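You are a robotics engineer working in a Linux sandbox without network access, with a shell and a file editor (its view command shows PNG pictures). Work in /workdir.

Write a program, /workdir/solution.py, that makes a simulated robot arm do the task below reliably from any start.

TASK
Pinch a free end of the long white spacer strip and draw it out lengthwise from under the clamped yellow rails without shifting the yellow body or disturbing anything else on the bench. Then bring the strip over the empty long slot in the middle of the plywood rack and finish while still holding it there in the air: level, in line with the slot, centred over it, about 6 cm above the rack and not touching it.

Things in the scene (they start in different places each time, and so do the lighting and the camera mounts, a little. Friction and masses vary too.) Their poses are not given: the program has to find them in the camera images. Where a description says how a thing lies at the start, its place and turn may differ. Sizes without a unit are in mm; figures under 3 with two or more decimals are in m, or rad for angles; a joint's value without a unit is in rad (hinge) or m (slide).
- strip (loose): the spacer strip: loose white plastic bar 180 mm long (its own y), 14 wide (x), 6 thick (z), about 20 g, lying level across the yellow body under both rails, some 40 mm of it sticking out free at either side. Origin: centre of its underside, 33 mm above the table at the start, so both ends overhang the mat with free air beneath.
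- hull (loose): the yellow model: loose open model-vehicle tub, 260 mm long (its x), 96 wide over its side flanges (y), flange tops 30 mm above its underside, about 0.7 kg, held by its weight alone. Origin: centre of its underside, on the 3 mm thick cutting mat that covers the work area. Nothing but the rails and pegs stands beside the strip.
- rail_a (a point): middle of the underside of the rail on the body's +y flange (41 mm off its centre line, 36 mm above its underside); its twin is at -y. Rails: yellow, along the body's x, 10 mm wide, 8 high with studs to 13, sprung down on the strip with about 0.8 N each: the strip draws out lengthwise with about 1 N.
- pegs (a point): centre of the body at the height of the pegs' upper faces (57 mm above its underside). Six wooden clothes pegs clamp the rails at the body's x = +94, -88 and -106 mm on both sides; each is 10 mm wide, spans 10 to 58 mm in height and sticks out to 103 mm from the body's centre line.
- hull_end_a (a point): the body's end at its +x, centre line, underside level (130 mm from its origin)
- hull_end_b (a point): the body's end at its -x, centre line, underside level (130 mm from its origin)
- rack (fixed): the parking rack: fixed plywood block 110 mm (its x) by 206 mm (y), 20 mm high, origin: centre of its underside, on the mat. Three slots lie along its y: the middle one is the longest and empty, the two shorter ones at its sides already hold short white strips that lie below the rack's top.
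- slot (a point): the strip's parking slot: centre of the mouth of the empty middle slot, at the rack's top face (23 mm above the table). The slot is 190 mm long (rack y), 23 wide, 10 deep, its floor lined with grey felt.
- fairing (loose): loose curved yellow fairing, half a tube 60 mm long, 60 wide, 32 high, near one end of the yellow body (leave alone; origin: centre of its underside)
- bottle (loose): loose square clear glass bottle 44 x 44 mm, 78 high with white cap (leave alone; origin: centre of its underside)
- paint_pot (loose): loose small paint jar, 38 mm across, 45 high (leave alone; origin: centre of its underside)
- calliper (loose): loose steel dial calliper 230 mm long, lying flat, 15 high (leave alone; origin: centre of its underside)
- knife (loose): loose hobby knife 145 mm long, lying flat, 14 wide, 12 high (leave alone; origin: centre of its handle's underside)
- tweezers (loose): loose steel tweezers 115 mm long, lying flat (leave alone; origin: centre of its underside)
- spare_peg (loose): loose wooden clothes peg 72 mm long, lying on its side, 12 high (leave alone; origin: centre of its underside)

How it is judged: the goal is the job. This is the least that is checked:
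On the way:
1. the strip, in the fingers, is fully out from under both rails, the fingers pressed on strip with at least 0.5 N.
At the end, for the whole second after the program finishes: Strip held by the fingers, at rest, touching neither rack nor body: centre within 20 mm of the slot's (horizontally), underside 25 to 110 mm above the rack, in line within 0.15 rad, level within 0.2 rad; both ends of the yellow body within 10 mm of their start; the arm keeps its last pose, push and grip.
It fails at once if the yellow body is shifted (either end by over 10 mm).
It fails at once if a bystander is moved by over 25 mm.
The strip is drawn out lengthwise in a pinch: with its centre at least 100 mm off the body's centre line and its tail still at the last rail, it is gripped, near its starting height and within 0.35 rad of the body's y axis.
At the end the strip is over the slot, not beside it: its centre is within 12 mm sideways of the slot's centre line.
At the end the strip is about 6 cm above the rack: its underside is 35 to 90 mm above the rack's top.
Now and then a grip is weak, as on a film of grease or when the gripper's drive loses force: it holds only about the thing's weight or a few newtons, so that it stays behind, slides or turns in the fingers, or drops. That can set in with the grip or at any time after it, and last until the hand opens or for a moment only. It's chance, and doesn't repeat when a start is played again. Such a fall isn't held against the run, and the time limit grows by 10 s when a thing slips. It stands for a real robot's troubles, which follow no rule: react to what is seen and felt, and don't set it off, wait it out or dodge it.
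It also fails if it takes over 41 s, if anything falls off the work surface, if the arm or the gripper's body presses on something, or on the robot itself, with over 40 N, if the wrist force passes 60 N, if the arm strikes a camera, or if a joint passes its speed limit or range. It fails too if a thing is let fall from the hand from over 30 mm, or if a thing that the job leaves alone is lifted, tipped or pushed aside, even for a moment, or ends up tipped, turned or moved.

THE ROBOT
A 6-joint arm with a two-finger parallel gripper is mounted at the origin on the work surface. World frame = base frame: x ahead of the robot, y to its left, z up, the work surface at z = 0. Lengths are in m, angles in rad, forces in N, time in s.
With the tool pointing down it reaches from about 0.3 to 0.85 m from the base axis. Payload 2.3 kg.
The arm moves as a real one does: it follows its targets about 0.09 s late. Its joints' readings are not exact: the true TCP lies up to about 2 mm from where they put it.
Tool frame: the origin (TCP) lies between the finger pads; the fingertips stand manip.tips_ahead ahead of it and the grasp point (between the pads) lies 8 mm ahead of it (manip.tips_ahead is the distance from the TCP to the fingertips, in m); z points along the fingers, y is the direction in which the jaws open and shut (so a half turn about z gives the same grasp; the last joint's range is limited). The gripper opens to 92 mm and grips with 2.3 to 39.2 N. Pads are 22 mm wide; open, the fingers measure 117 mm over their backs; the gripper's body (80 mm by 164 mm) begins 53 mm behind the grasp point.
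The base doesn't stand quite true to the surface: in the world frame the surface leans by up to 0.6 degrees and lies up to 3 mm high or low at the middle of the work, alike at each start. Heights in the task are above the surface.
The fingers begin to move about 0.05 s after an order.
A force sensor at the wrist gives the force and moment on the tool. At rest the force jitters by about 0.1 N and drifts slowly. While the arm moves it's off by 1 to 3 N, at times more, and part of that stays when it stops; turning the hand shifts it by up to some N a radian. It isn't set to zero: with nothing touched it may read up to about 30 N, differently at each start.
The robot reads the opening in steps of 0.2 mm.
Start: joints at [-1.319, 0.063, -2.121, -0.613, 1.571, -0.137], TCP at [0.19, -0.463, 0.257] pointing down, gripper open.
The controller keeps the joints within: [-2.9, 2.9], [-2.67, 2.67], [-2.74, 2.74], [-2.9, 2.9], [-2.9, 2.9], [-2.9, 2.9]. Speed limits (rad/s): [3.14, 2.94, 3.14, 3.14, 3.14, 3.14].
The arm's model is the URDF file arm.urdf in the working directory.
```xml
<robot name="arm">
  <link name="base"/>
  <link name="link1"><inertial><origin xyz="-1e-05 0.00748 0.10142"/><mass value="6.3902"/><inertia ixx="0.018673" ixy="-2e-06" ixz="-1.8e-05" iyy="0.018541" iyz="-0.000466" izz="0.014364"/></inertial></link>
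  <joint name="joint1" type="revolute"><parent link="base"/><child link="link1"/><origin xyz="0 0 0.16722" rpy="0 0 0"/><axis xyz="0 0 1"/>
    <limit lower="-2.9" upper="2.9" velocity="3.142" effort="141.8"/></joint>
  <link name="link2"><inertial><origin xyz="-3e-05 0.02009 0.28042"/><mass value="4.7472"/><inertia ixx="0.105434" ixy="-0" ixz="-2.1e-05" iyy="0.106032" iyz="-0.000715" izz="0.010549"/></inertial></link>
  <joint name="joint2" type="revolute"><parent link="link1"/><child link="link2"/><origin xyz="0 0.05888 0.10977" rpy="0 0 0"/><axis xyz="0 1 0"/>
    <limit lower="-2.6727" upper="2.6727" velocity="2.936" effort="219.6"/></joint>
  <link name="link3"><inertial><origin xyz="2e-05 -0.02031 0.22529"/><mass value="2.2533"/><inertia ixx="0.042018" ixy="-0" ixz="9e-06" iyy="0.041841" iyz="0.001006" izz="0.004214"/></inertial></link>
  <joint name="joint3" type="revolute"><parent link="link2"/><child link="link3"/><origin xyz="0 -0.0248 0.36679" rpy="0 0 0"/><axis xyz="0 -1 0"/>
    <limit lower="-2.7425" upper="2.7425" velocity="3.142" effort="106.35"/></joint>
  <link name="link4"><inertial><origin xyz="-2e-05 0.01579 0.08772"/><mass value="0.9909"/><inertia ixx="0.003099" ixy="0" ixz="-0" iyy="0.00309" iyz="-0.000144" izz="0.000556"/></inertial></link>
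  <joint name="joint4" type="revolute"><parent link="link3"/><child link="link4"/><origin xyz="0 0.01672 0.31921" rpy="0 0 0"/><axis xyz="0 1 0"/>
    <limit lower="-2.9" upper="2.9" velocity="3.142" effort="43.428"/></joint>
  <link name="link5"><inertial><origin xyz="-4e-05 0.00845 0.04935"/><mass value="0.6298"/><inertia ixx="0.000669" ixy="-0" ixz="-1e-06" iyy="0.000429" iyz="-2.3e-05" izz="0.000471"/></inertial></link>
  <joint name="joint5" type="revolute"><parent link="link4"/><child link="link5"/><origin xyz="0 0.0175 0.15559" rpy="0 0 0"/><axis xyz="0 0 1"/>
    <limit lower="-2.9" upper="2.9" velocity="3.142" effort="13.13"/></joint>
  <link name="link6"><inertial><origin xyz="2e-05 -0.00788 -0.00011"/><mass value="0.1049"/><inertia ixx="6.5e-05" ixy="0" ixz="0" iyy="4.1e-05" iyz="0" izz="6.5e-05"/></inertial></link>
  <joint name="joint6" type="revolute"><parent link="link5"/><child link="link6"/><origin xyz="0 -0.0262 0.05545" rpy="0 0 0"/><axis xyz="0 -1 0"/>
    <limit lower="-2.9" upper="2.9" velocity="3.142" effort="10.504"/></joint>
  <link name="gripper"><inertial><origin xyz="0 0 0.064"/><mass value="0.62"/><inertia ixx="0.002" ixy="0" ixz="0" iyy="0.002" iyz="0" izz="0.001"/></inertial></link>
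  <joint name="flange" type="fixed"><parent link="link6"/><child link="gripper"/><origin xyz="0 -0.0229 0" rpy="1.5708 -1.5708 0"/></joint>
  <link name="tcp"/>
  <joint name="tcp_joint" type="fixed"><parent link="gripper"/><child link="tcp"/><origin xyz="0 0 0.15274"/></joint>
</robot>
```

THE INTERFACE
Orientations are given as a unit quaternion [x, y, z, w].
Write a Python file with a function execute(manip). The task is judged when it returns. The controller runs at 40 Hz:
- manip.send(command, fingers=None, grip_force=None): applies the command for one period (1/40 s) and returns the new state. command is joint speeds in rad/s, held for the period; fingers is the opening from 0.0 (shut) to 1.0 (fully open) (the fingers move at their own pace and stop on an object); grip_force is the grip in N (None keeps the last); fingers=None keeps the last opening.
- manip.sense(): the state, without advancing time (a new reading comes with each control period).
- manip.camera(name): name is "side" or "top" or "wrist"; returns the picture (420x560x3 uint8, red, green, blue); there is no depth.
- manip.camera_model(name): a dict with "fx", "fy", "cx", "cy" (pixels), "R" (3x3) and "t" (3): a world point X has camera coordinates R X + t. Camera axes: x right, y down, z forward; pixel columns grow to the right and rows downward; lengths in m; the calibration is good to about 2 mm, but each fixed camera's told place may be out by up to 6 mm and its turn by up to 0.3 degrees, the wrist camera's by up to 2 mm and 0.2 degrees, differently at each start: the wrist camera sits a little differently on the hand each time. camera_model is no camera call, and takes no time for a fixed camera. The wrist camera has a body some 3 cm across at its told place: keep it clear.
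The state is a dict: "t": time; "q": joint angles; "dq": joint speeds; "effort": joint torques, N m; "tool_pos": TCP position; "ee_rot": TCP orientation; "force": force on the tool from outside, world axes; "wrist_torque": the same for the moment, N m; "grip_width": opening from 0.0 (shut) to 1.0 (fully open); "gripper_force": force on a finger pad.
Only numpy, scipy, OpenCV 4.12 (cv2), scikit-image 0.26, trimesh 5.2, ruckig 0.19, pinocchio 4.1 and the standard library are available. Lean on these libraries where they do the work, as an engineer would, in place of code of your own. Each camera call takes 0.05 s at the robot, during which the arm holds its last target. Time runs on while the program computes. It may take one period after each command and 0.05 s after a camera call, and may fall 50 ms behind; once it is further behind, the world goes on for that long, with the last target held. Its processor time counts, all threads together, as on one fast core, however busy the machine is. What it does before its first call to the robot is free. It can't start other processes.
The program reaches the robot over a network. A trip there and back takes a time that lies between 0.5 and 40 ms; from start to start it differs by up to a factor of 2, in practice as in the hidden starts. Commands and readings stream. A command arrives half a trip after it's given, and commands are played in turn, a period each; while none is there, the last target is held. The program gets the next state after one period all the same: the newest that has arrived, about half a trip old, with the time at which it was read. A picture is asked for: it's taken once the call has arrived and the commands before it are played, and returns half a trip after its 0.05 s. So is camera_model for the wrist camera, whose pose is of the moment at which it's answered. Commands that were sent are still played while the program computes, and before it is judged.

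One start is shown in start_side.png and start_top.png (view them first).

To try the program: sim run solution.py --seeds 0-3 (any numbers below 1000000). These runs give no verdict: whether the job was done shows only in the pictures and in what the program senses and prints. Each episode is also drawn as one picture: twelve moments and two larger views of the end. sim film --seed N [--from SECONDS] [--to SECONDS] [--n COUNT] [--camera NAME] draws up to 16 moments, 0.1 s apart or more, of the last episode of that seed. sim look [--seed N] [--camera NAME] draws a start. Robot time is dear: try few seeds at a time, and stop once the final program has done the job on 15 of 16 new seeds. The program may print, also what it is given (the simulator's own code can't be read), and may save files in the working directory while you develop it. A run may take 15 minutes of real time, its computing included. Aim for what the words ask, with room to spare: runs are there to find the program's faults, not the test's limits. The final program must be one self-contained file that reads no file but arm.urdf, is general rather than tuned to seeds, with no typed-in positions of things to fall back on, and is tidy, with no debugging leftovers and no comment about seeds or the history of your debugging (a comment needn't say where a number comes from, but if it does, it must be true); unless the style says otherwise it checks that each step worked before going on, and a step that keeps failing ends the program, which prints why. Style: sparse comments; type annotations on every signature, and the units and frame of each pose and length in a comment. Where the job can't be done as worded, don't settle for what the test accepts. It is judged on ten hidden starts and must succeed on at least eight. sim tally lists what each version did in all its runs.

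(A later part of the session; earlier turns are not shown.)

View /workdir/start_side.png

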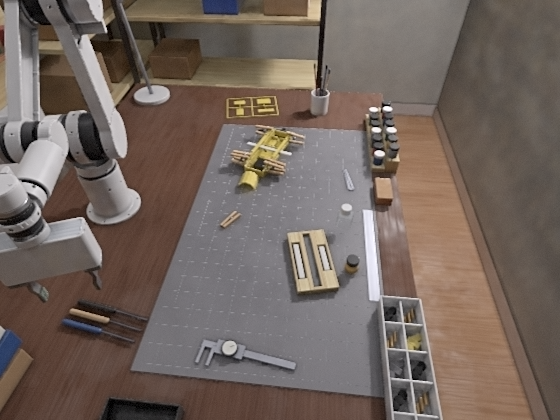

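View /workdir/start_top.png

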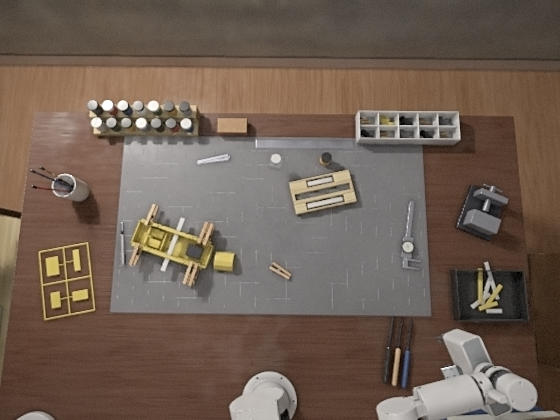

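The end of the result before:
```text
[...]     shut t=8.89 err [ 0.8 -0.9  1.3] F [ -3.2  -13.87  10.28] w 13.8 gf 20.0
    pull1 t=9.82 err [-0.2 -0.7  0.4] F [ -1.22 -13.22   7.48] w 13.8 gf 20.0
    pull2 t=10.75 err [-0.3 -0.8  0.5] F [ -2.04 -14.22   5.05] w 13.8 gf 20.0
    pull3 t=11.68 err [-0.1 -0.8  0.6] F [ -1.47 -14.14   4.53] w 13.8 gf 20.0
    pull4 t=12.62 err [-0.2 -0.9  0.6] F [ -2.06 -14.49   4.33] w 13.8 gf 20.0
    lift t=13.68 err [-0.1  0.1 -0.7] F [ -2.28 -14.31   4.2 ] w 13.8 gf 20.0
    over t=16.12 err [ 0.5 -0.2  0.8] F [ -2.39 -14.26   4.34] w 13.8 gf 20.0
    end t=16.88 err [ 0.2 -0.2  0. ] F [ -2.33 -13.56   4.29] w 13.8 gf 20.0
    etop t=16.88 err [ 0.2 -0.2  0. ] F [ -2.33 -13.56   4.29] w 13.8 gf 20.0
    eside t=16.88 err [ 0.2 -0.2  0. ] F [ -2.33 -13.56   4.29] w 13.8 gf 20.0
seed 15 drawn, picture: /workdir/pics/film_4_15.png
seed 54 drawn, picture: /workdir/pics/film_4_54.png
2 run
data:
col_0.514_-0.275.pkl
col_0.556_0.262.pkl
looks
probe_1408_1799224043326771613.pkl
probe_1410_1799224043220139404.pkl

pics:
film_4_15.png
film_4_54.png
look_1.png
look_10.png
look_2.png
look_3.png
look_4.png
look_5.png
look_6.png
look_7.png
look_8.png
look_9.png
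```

```bash
cd /workdir; cat > dev/show.py <<'E'
import sys,pickle,cv2,numpy as np
p,log=pickle.load(open(sys.argv[1],'rb'))
ims=[]
for x in p[2:]:
    im=x[1][...,::-1].copy(); cv2.putText(im,x[0],(5,410),0,.8,(0,0,255),2); ims.append(im)
while len(ims)%4: ims.append(ims[0]*0)
cv2.imwrite(sys.argv[2],np.vstack([np.hstack(ims[i:i+4]) for i in range(0,len(ims),4)]))
E
python3 dev/show.py data/col_0.556_0.262.pkl m0.png; python3 dev/show.py data/col_0.514_-0.275.pkl m1.png
```

View /workdir/m0.png

View /workdir/m1.png

View /workdir/pics/film_4_54.png

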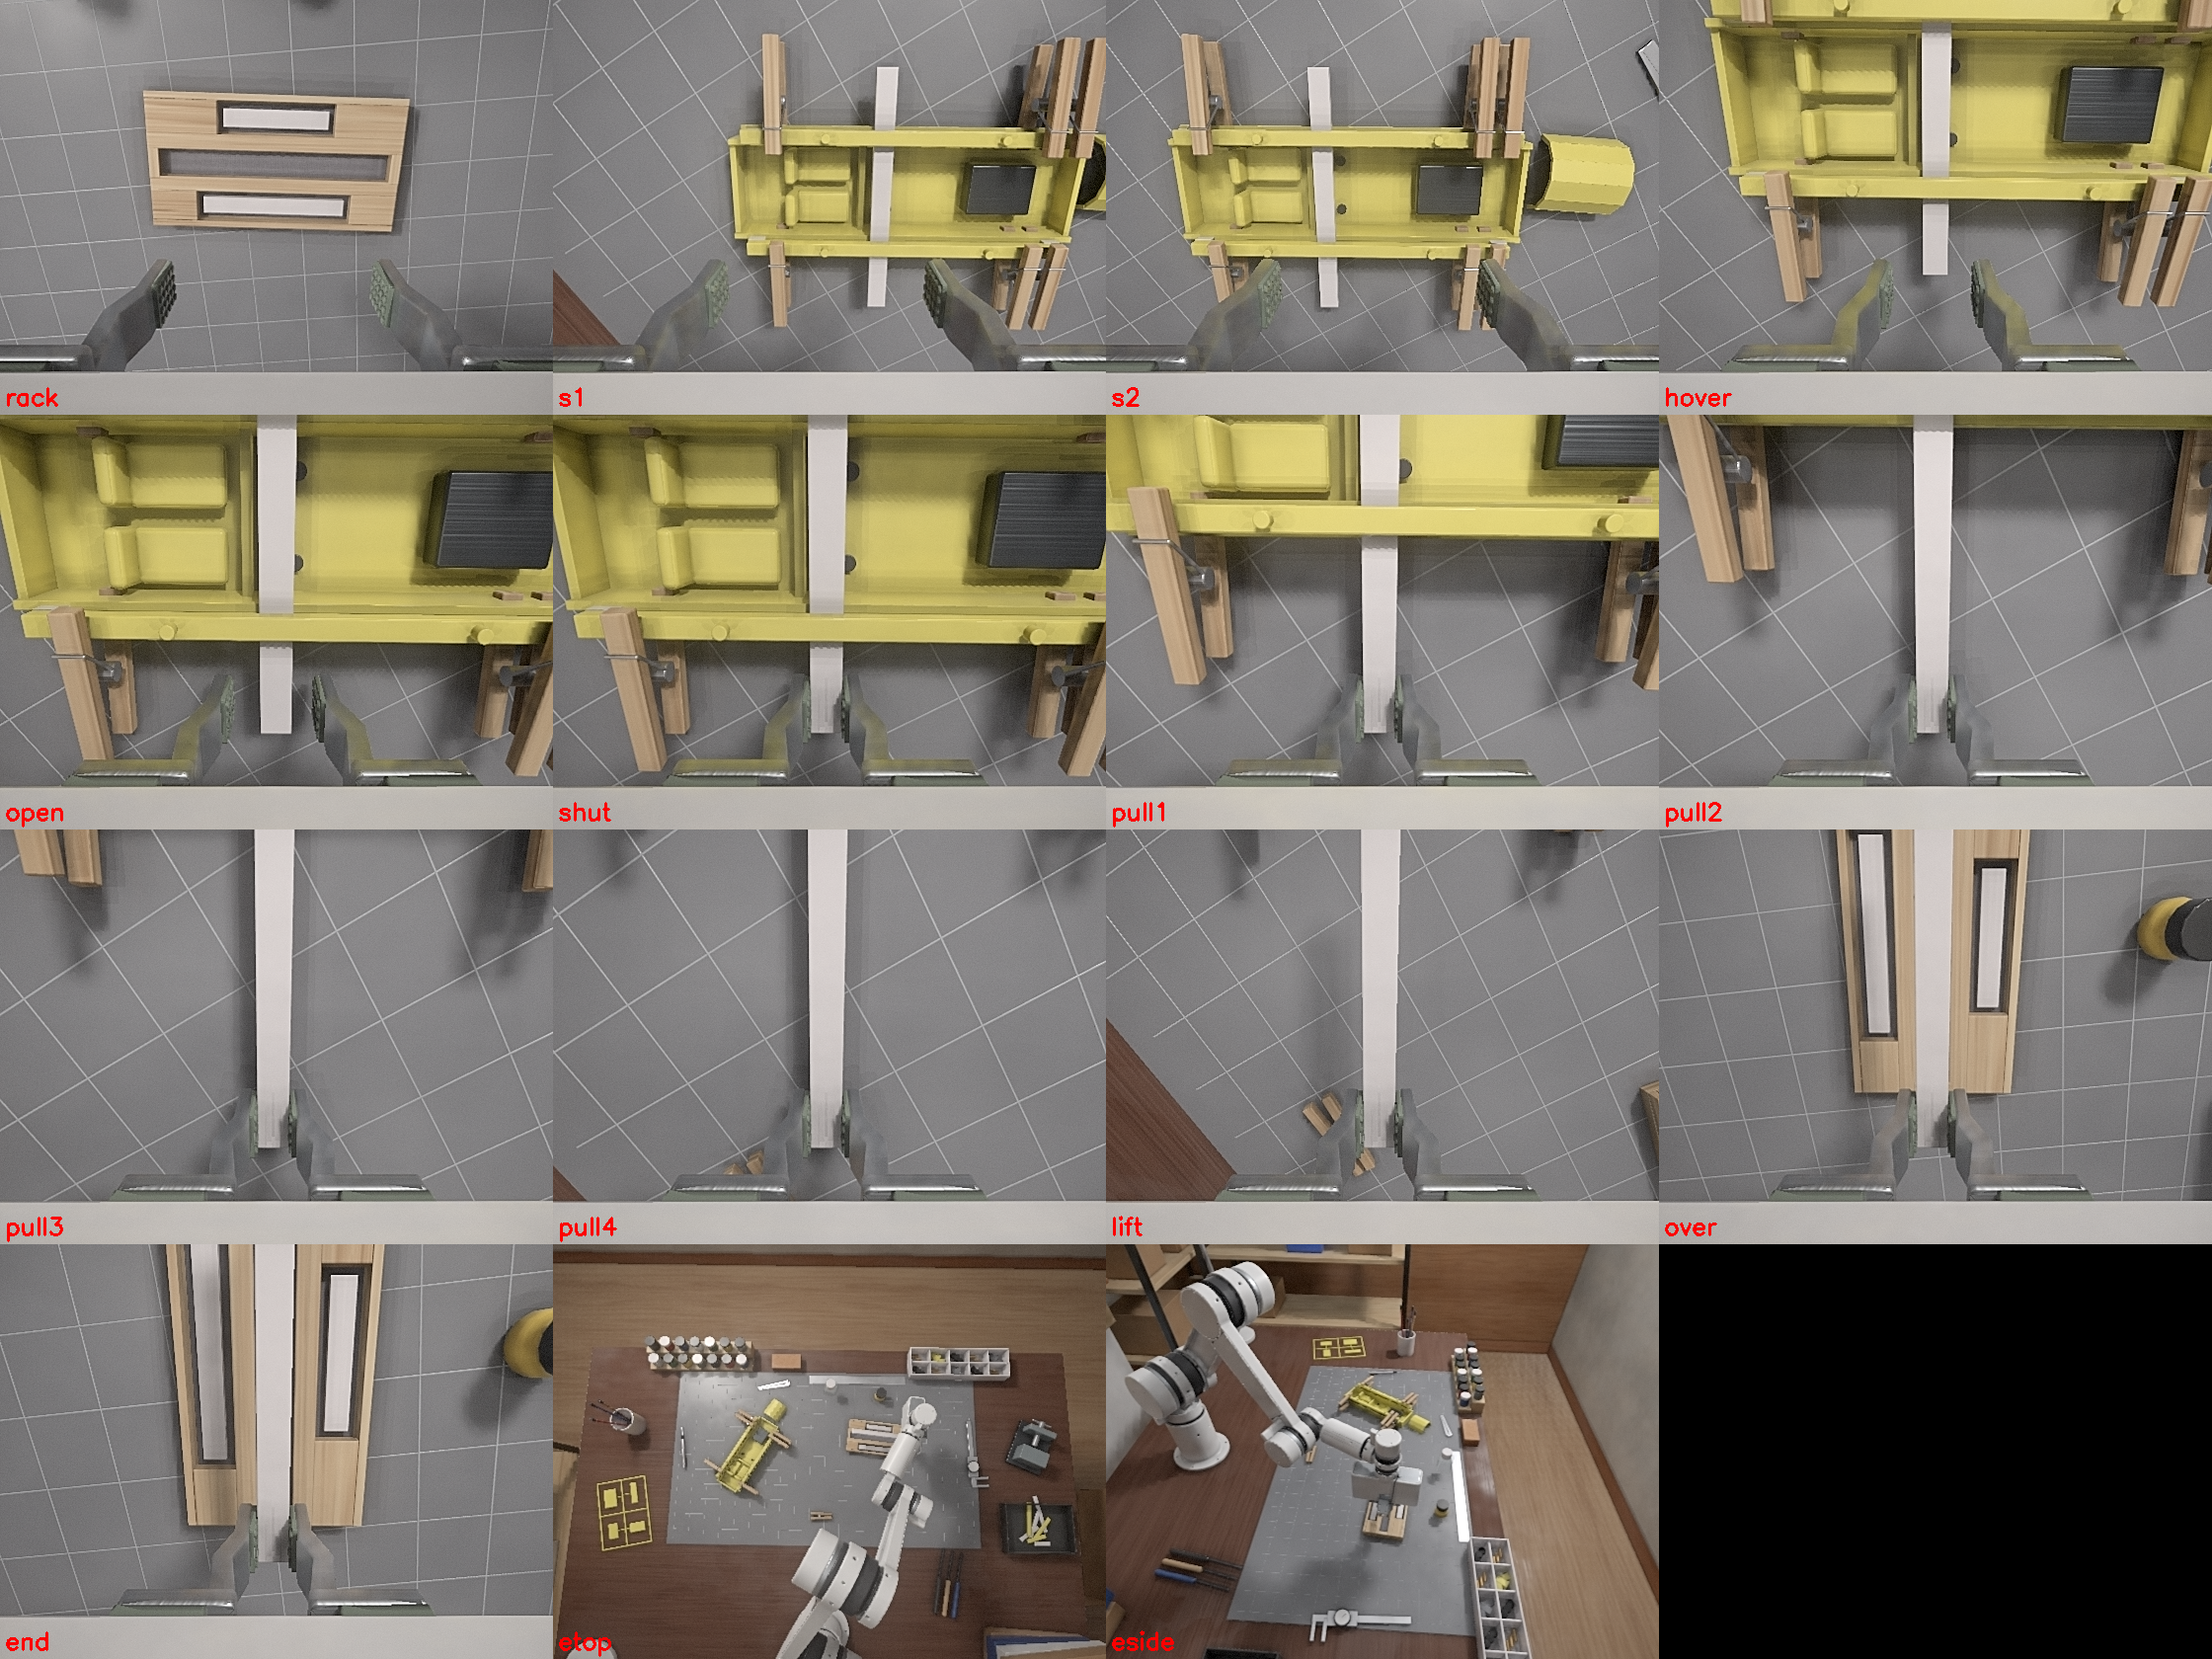

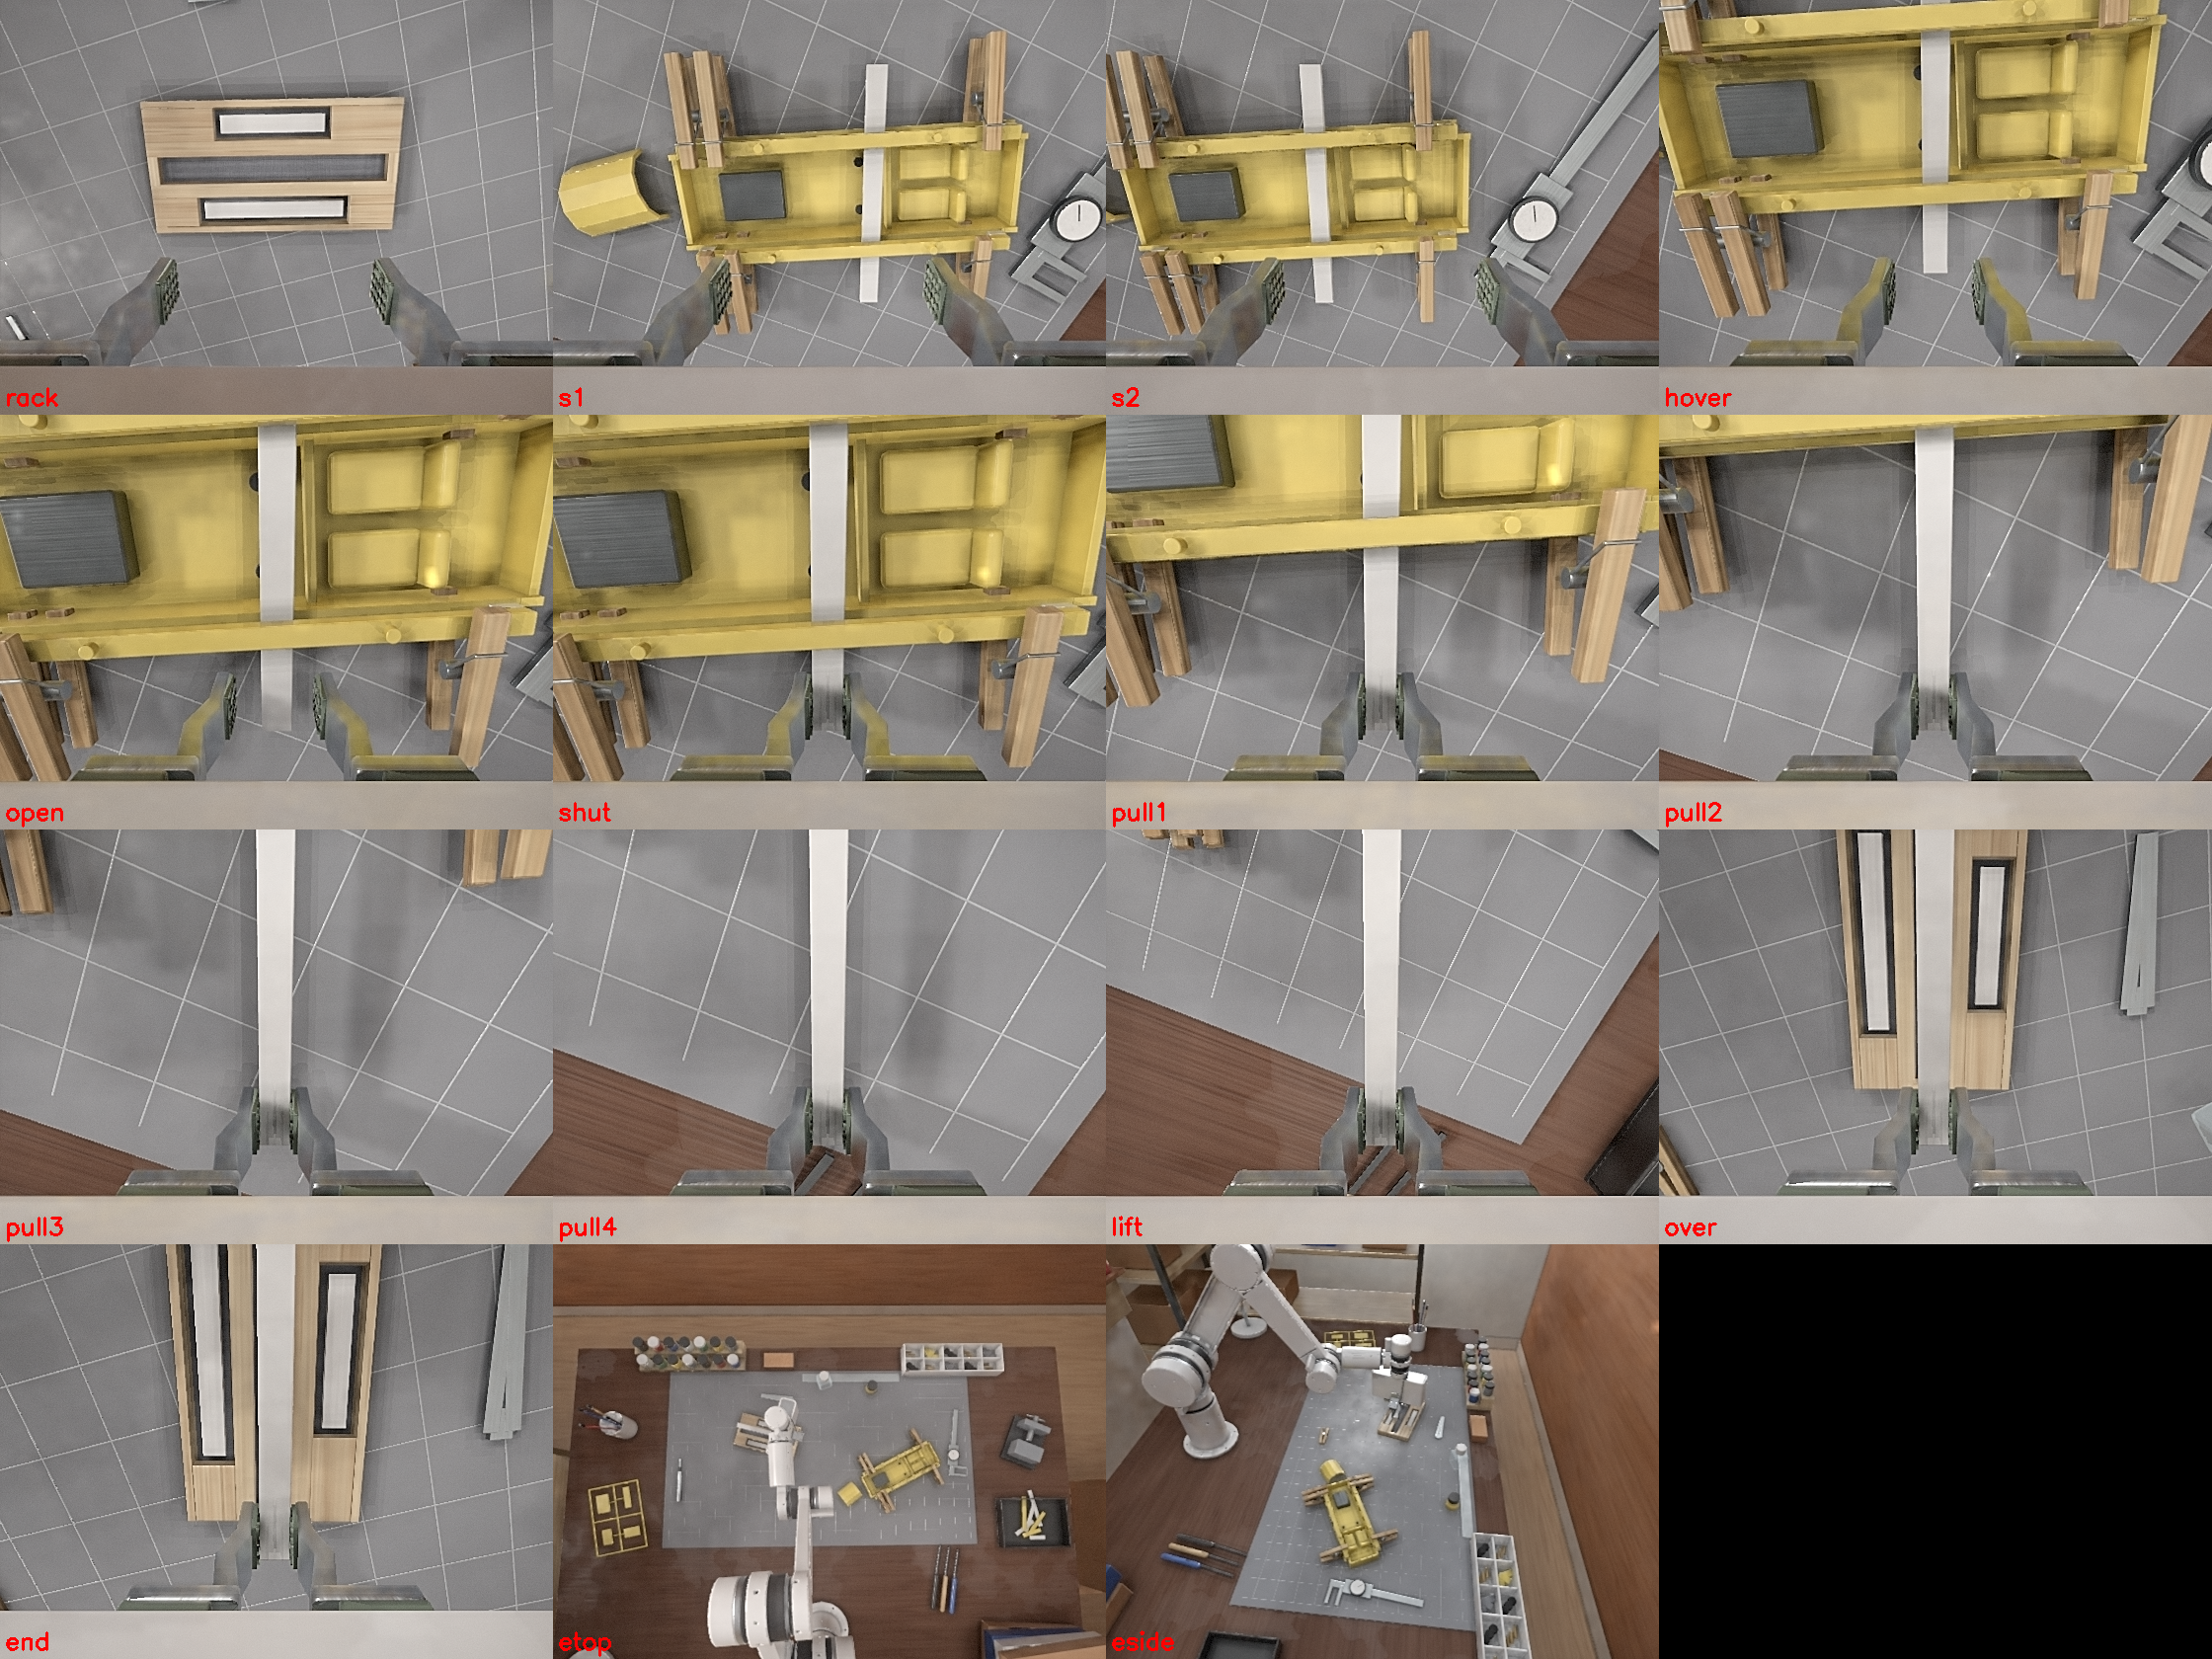

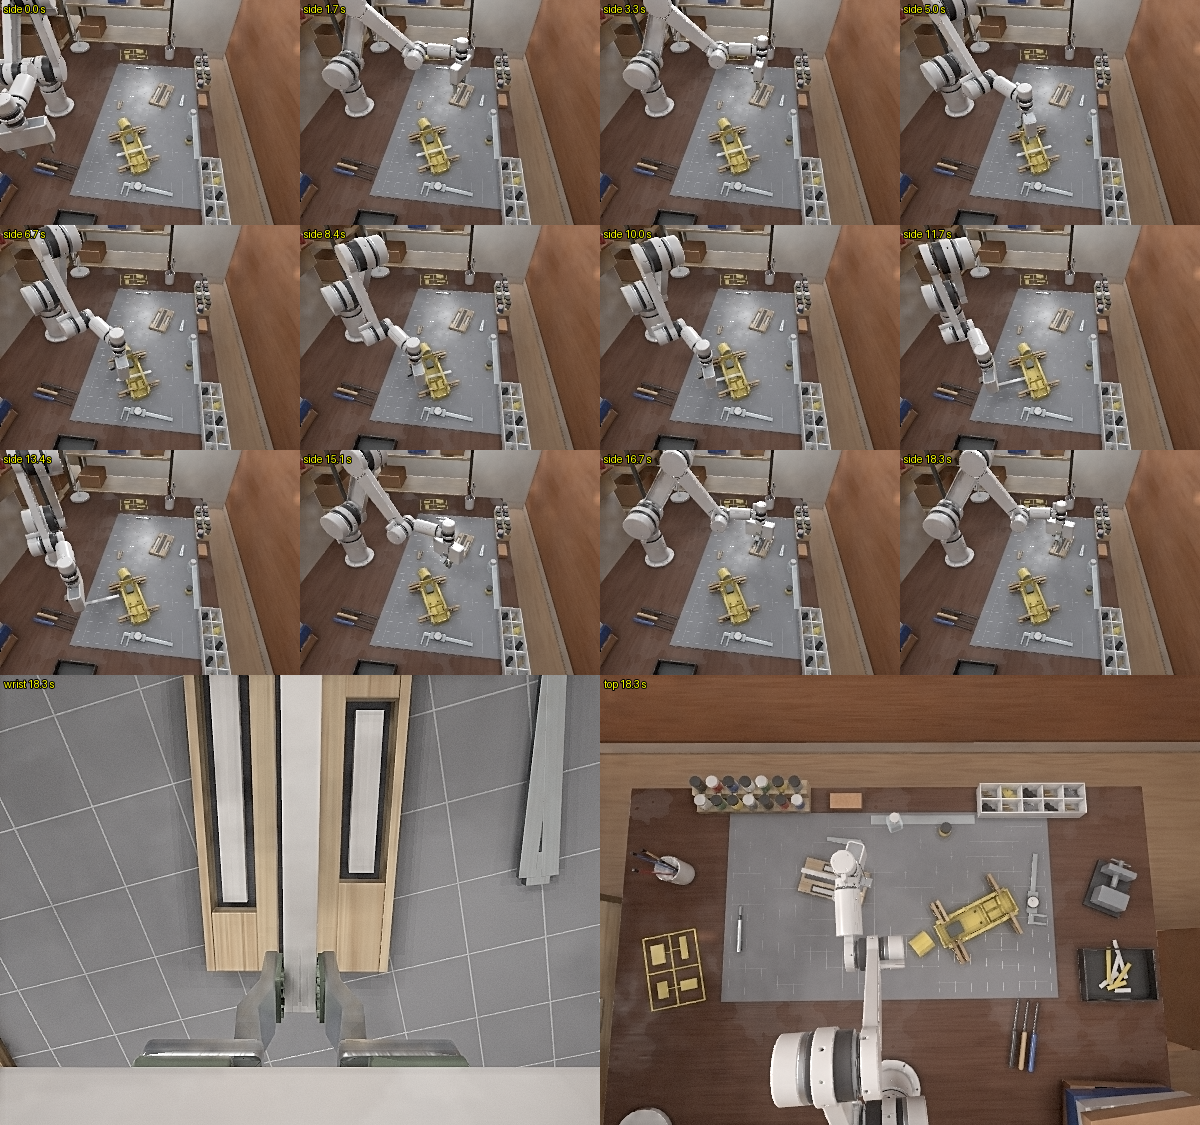

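```bash
cd /workdir; cat > dev/b.py <<'E'
import pickle,cv2,numpy as np,glob
np.set_printoptions(precision=3,suppress=True,linewidth=200)
rows=[]
for f in sorted(glob.glob('data/col*')):
    p,log=pickle.load(open(f,'rb'))
    rows.append(np.hstack([cv2.resize(x[1][240:350,245:315,::-1],None,fx=3.4,fy=3.4,interpolation=cv2.INTER_NEAREST) for x in p[6:15]]))
    t0=p[6][3]['t']; F0=p[6][3]['force'];T0=p[6][3]['wrist_torque']
    for s,q in log:
        if t0-.1<s['t']<t0+.6 or (t0<s['t']<t0+4.7 and int(s['t']*40)%5==0): print('%.2f'%s['t'],s['force']-F0,s['wrist_torque']-T0,'%.1f %.1f'%(s['grip_width']*92,s['gripper_force']),s['tool_pos'][2].round(4))
    for x in p[6:15]: print(x[0],x[1][285:335:2,272:284,2].mean(1).astype(int))
cv2.imwrite('m.png',np.vstack(rows))
E
python3 dev/b.py
```

View /workdir/m.png

```text
8.03 [-0.024  0.981  0.072] [-0.026  0.02   0.01 ] 36.8 0.0 0.047
8.06 [-0.344  0.505  0.207] [-0.004 -0.014  0.002] 36.8 0.0 0.0474
8.14 [-0.062  0.282  0.051] [-0.006 -0.009  0.006] 36.8 0.0 0.0479
8.17 [-0.103  0.442 -0.16 ] [-0.01   0.024  0.001] 36.8 0.0 0.0479
8.19 [-0.061  0.529  0.008] [-0.013 -0.001 -0.005] 35.9 0.0 0.0479
8.22 [-0.411  0.392 -0.175] [-0.025  0.003 -0.016] 33.9 0.0 0.0479
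8.24 [-0.143  0.225 -0.295] [-0.01   0.025 -0.007] 31.4 0.0 0.0479
8.27 [-0.421  0.563 -0.177] [-0.008  0.004 -0.005] 28.6 0.0 0.0479
8.29 [-0.238  0.617 -0.127] [-0.026  0.009  0.014] 25.6 0.0 0.0479
8.32 [-0.364  0.422 -0.076] [-0.015  0.01   0.   ] 22.6 0.0 0.0478
8.34 [-0.482  0.292 -0.209] [-0.018  0.007  0.007] 19.5 0.0 0.0478
8.37 [-0.383  0.25  -0.016] [0.004 0.016 0.012] 16.1 0.0 0.0477
8.39 [-0.306  0.094  1.456] [-0.051 -0.002 -0.045] 13.8 20.1 0.0476
8.42 [-0.473  0.334  2.558] [-0.027  0.011 -0.033] 13.8 20.0 0.0476
8.44 [-0.927  0.39   2.892] [ 0.008  0.062 -0.035] 13.8 20.0 0.0476
8.47 [-0.928  0.51   3.104] [-0.001  0.043 -0.007] 13.8 20.0 0.0475
8.49 [-0.593  0.222  3.271] [ 0.003  0.043 -0.017] 13.8 20.0 0.0475
8.52 [-0.434  0.443  3.71 ] [ 0.01   0.037 -0.007] 13.8 20.0 0.0475
8.54 [-0.921  0.593  4.011] [ 0.036  0.078 -0.024] 13.8 20.0 0.0475
8.57 [-0.885  0.594  4.15 ] [ 0.072  0.133 -0.001] 13.8 20.0 0.0475
8.59 [-1.186  1.009  4.529] [0.077 0.14  0.002] 13.8 20.0 0.0474
8.62 [-1.333  0.717  4.657] [ 0.078  0.123 -0.014] 13.8 20.0 0.0474
8.64 [-1.023  0.852  4.943] [0.066 0.101 0.008] 13.8 20.0 0.0474
8.67 [-0.913  0.91   5.261] [ 0.076  0.113 -0.002] 13.8 20.0 0.0474
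8.69 [-1.107  0.454  5.34 ] [ 0.077  0.105 -0.009] 13.8 20.0 0.0474
8.77 [-1.007  0.949  5.794] [ 0.099  0.139 -0.006] 13.8 20.0 0.0473
8.89 [-1.241  0.935  5.707] [0.102 0.14  0.004] 13.8 20.0 0.0473
9.00 [-1.188  0.929  5.795] [ 0.104  0.116 -0.009] 13.8 20.0 0.0473
9.12 [1.305 2.334 3.902] [ 0.235 -0.254  0.031] 13.8 20.0 0.0475
9.25 [4.182 0.834 5.358] [ 0.161 -0.48   0.004] 13.8 20.0 0.0472
9.38 [3.63  1.072 6.487] [ 0.172 -0.49  -0.009] 13.8 20.0 0.0467
9.50 [1.924 0.472 4.048] [ 0.165 -0.418 -0.005] 13.8 20.0 0.0464
9.62 [1.489 1.048 2.804] [ 0.186 -0.379  0.016] 13.8 20.0 0.0463
9.75 [0.774 1.394 2.651] [ 0.217 -0.288  0.027] 13.8 20.0 0.0464
10.00 [-0.107  1.296  2.667] [ 0.173 -0.088  0.027] 13.8 20.0 0.0465
10.12 [1.837 0.409 2.253] [ 0.133 -0.315  0.001] 13.8 20.0 0.0469
10.25 [0.789 0.541 1.193] [ 0.048 -0.183  0.006] 13.8 20.0 0.0465
10.38 [0.748 0.598 1.157] [ 0.075 -0.18  -0.008] 13.8 20.0 0.0462
10.50 [-0.648 -0.198  0.071] [ 0.058 -0.124  0.006] 13.8 20.0 0.0463
10.62 [-0.083  0.575  0.697] [ 0.041 -0.046  0.015] 13.8 20.0 0.0464
10.75 [-0.081  0.585  0.477] [ 0.014 -0.026  0.003] 13.8 20.0 0.0465
10.88 [-0.16   0.229  0.455] [-0.031  0.057  0.01 ] 13.8 20.0 0.0465
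11.01 [ 0.723  1.165 -0.845] [ 0.029 -0.101 -0.001] 13.8 20.0 0.0468
11.13 [0.758 0.839 0.1  ] [ 0.032 -0.08   0.   ] 13.8 20.0 0.0468
11.26 [ 0.557 -1.003  0.536] [ 0.013 -0.081 -0.004] 13.8 20.0 0.0465
11.38 [ 0.355  0.687 -0.634] [ 0.013 -0.051  0.023] 13.8 20.0 0.0464
11.51 [0.238 0.214 0.034] [ 0.009 -0.047  0.025] 13.8 20.0 0.0465
11.63 [ 0.084  0.534 -0.312] [-0.005 -0.059  0.017] 13.8 20.0 0.0466
11.77 [ 0.019  0.283 -0.12 ] [-0.019 -0.028  0.005] 13.8 20.0 0.0466
11.89 [-0.15   0.097 -0.113] [-0.04  -0.019 -0.015] 13.8 20.0 0.0467
12.02 [0.963 0.49  0.277] [ 0.01  -0.075 -0.012] 13.8 20.0 0.0469
12.14 [-1.503  1.271  0.042] [-0.007 -0.006 -0.003] 13.8 20.0 0.0465
12.27 [ 0.3    1.241 -0.65 ] [-0.021  0.039 -0.001] 13.8 20.0 0.0464
12.39 [-0.118  0.218 -1.2  ] [-0.021  0.06   0.004] 13.8 20.0 0.0465
12.52 [-0.243  0.346 -0.567] [-0.027  0.03  -0.002] 13.8 20.0 0.0466
12.75 [-0.113  0.666 -0.578] [-0.015  0.004 -0.009] 13.8 20.0 0.0466
open [167 161 154 151 152 151 151 151 149 145 144 143 144 145 147 146 144 140 143 127 128 133 131 131 133]
shut [102  98  99  95  95  92  95  94  96  96  95  93 100 100 119 118 117 118 144 125 126 126 128 128 129]
pull1 [109 105 106 103 103 101 102 101 102 103 102 101 110 110 132 131 130 133 137 137 135 135 141 146 147]
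pull2 [109 105 108 104 104 102 102 103 107 108 106 105 113 110 132 131 127 128 138 140 138 140 140 143 142]
pull3 [105 102 104  98  95  89  88  88  95  99 100 100 111 107 127 122 119 120 137 134 134 134 135 137 137]
pull4 [108 105 106 101  99  94  95  93  98 100 101 101 111 107 129 126 126 127  92  56  39  49  56  68  91]
lift [112 108 109 106 102 100  98  96  99 105 106 106 118 117 137 135 134 143  55  55  71  69  80  87  84]
over [152 153 153 146 143 141 138 136 137 135 135 134 141 138 157 157 159 130 137 139 137 138 138 139 138]
end [150 151 150 149 146 143 141 139 137 137 136 134 144 142 161 159 160 129 140 140 139 139 139 139 139]
7.87 [ 0.768 -1.093  0.199] [ 0.014 -0.009  0.004] 36.8 0.0 0.047
7.89 [ 0.368 -0.469  0.311] [-0.006  0.001 -0.007] 36.8 0.0 0.0474
7.97 [-0.338  0.357 -0.161] [0.02  0.004 0.002] 36.8 0.0 0.0479
8.00 [-0.077  0.477 -0.012] [ 0.007  0.012 -0.007] 36.8 0.0 0.0479
8.03 [0.157 0.384 0.134] [ 0.017  0.007 -0.001] 35.9 0.0 0.0479
8.05 [-0.192  0.409 -0.126] [ 0.012 -0.005  0.004] 33.9 0.0 0.0479
8.07 [-0.076  0.146  0.017] [ 0.009 -0.002 -0.002] 31.4 0.0 0.0479
8.10 [ 0.076  0.164 -0.157] [0.037 0.012 0.003] 28.6 0.0 0.0479
8.12 [-0.056  0.442 -0.194] [ 0.014 -0.006 -0.008] 25.6 0.0 0.0478
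8.15 [-0.183  0.384  0.028] [ 0.025  0.017 -0.001] 22.6 0.0 0.0478
8.18 [-0.169  0.454  0.257] [ 0.011 -0.003 -0.008] 19.5 0.0 0.0478
8.20 [-0.04   0.519  0.032] [ 0.005 -0.023  0.005] 16.1 0.1 0.0477
8.22 [-0.056  0.054  2.017] [-0.053  0.001  0.014] 13.8 20.0 0.0476
8.25 [-0.101 -0.23   2.303] [-0.054 -0.016  0.004] 13.8 20.0 0.0476
8.28 [-0.656 -0.503  3.05 ] [-0.09   0.088  0.001] 13.8 20.0 0.0475
8.30 [-0.613 -0.281  3.059] [-0.07   0.051  0.006] 13.8 20.0 0.0475
8.32 [-0.532 -0.078  3.617] [-0.076  0.029 -0.006] 13.8 20.0 0.0475
8.35 [-0.53  -0.116  3.934] [-0.071  0.032 -0.011] 13.8 20.0 0.0475
8.38 [-0.305 -0.374  3.913] [-0.078  0.011  0.003] 13.8 20.0 0.0474
8.40 [-0.626 -0.712  4.163] [-0.089  0.063 -0.005] 13.8 20.0 0.0474
8.43 [-0.848 -0.597  4.208] [-0.128  0.117  0.007] 13.8 20.0 0.0474
8.45 [-0.993 -0.809  4.917] [-0.129  0.126 -0.003] 13.8 20.0 0.0474
8.47 [-0.487 -0.614  4.822] [-0.111  0.111 -0.011] 13.8 20.0 0.0473
8.50 [-0.695 -0.654  5.07 ] [-0.104  0.087  0.008] 13.8 20.0 0.0473
8.53 [-0.889 -0.957  5.181] [-0.104  0.087  0.   ] 13.8 20.0 0.0473
8.62 [-0.941 -0.725  5.677] [-0.119  0.117  0.009] 13.8 20.0 0.0473
8.88 [-1.109 -0.662  5.883] [-0.088  0.141  0.002] 13.8 20.0 0.0473
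9.01 [1.128 2.111 2.703] [ 0.317 -0.155  0.011] 13.8 20.0 0.0474
9.13 [0.797 2.566 3.983] [ 0.415 -0.251 -0.006] 13.8 20.0 0.047
9.26 [1.393 2.025 3.674] [ 0.395 -0.24   0.006] 13.8 20.0 0.0466
9.38 [-0.151  1.711  3.495] [ 0.373 -0.223 -0.002] 13.8 20.0 0.0463
9.51 [-0.474  1.191  3.353] [ 0.32  -0.04   0.036] 13.8 20.0 0.0464
9.63 [-0.488  1.216  3.003] [0.301 0.001 0.046] 13.8 20.0 0.0464
9.77 [-0.98   0.744  2.733] [0.198 0.12  0.082] 13.8 20.0 0.0465
9.89 [0.137 1.9   2.149] [0.344 0.007 0.082] 13.8 20.0 0.0468
10.02 [2.012 2.266 1.275] [ 0.288 -0.167 -0.006] 13.8 20.0 0.0468
10.14 [-0.324 -0.394  2.624] [ 0.24  -0.145  0.003] 13.8 20.0 0.0462
10.27 [-0.731  0.019  1.862] [ 0.207 -0.123  0.   ] 13.8 20.0 0.0461
10.39 [-0.399  0.924  1.126] [ 0.172 -0.089  0.01 ] 13.8 20.0 0.0462
10.52 [-0.289 -0.001  0.947] [0.042 0.036 0.038] 13.8 20.0 0.0463
10.75 [-0.343  0.221  0.394] [0.042 0.044 0.043] 13.8 20.0 0.0465
10.88 [ 0.952  1.066 -0.341] [ 0.101 -0.042 -0.003] 13.8 20.0 0.0471
11.00 [ 0.949  2.83  -0.171] [ 0.112 -0.061 -0.025] 13.8 20.0 0.0468
11.12 [-0.693  1.542  0.   ] [ 0.131 -0.064  0.011] 13.8 20.0 0.0463
11.25 [0.177 1.655 1.007] [ 0.129 -0.061 -0.001] 13.8 20.0 0.0462
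11.38 [0.476 0.093 0.365] [ 0.088 -0.03   0.022] 13.8 20.0 0.0463
11.50 [-0.035 -0.104  0.132] [-0.027  0.022  0.004] 13.8 20.0 0.0464
11.63 [-0.362  0.139  0.365] [-0.015  0.032  0.009] 13.8 20.0 0.0464
11.76 [0.495 0.765 0.335] [ 0.115 -0.001  0.018] 13.8 20.0 0.0469
11.88 [ 0.58   0.184 -0.079] [ 0.053 -0.029 -0.007] 13.8 20.0 0.0472
12.01 [-0.915 -0.169  0.151] [ 0.007  0.008 -0.001] 13.8 20.0 0.0465
12.13 [-0.462 -0.343 -0.91 ] [-0.027  0.029 -0.005] 13.8 20.0 0.0462
12.26 [ 0.145  0.248 -0.16 ] [-0.034  0.039  0.001] 13.8 20.0 0.0466
12.38 [ 0.305  0.133 -0.089] [-0.012  0.006 -0.001] 13.8 20.0 0.0468
12.64 [ 0.007  0.549 -0.315] [-0.     0.034 -0.01 ] 13.8 20.0 0.0466
open [189 189 188 188 187 187 187 187 188 187 187 188 188 189 189 188 188 188 204  92  90  94  97  98  99]
shut [162 162 160 161 159 154 154 153 153 152 150 151 148 152 153 156 160 162 162  69  79  81  88  88  92]
pull1 [178 177 176 177 173 169 166 168 166 165 165 164 164 168 168 173 175 178 175  71  86  92  98 103 106]
pull2 [177 176 176 176 170 167 166 165 166 164 164 164 163 167 167 170 174 175 176  68  84  87  92  97 101]
pull3 [168 166 166 168 162 159 157 157 158 157 157 158 155 159 159 161 165 166 166  65  77  81  86  89  94]
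pull4 [168 166 165 167 161 158 157 157 158 158 157 157 155 159 158 161 165 166 169  62  76  77  85  87  90]
lift [167 165 164 164 161 157 156 157 156 155 155 155 153 157 155 159 162 164 158 112 118 117 118 117 115]
over [164 163 159 156 148 139 126 124 118 114 113 110 110 112 110 110 110 109  93 128 128 126 124 145 127]
end [165 164 160 156 146 138 126 122 119 117 113 110 109 112 109 111 110 111  93 128 127 128 128 129 129]
```

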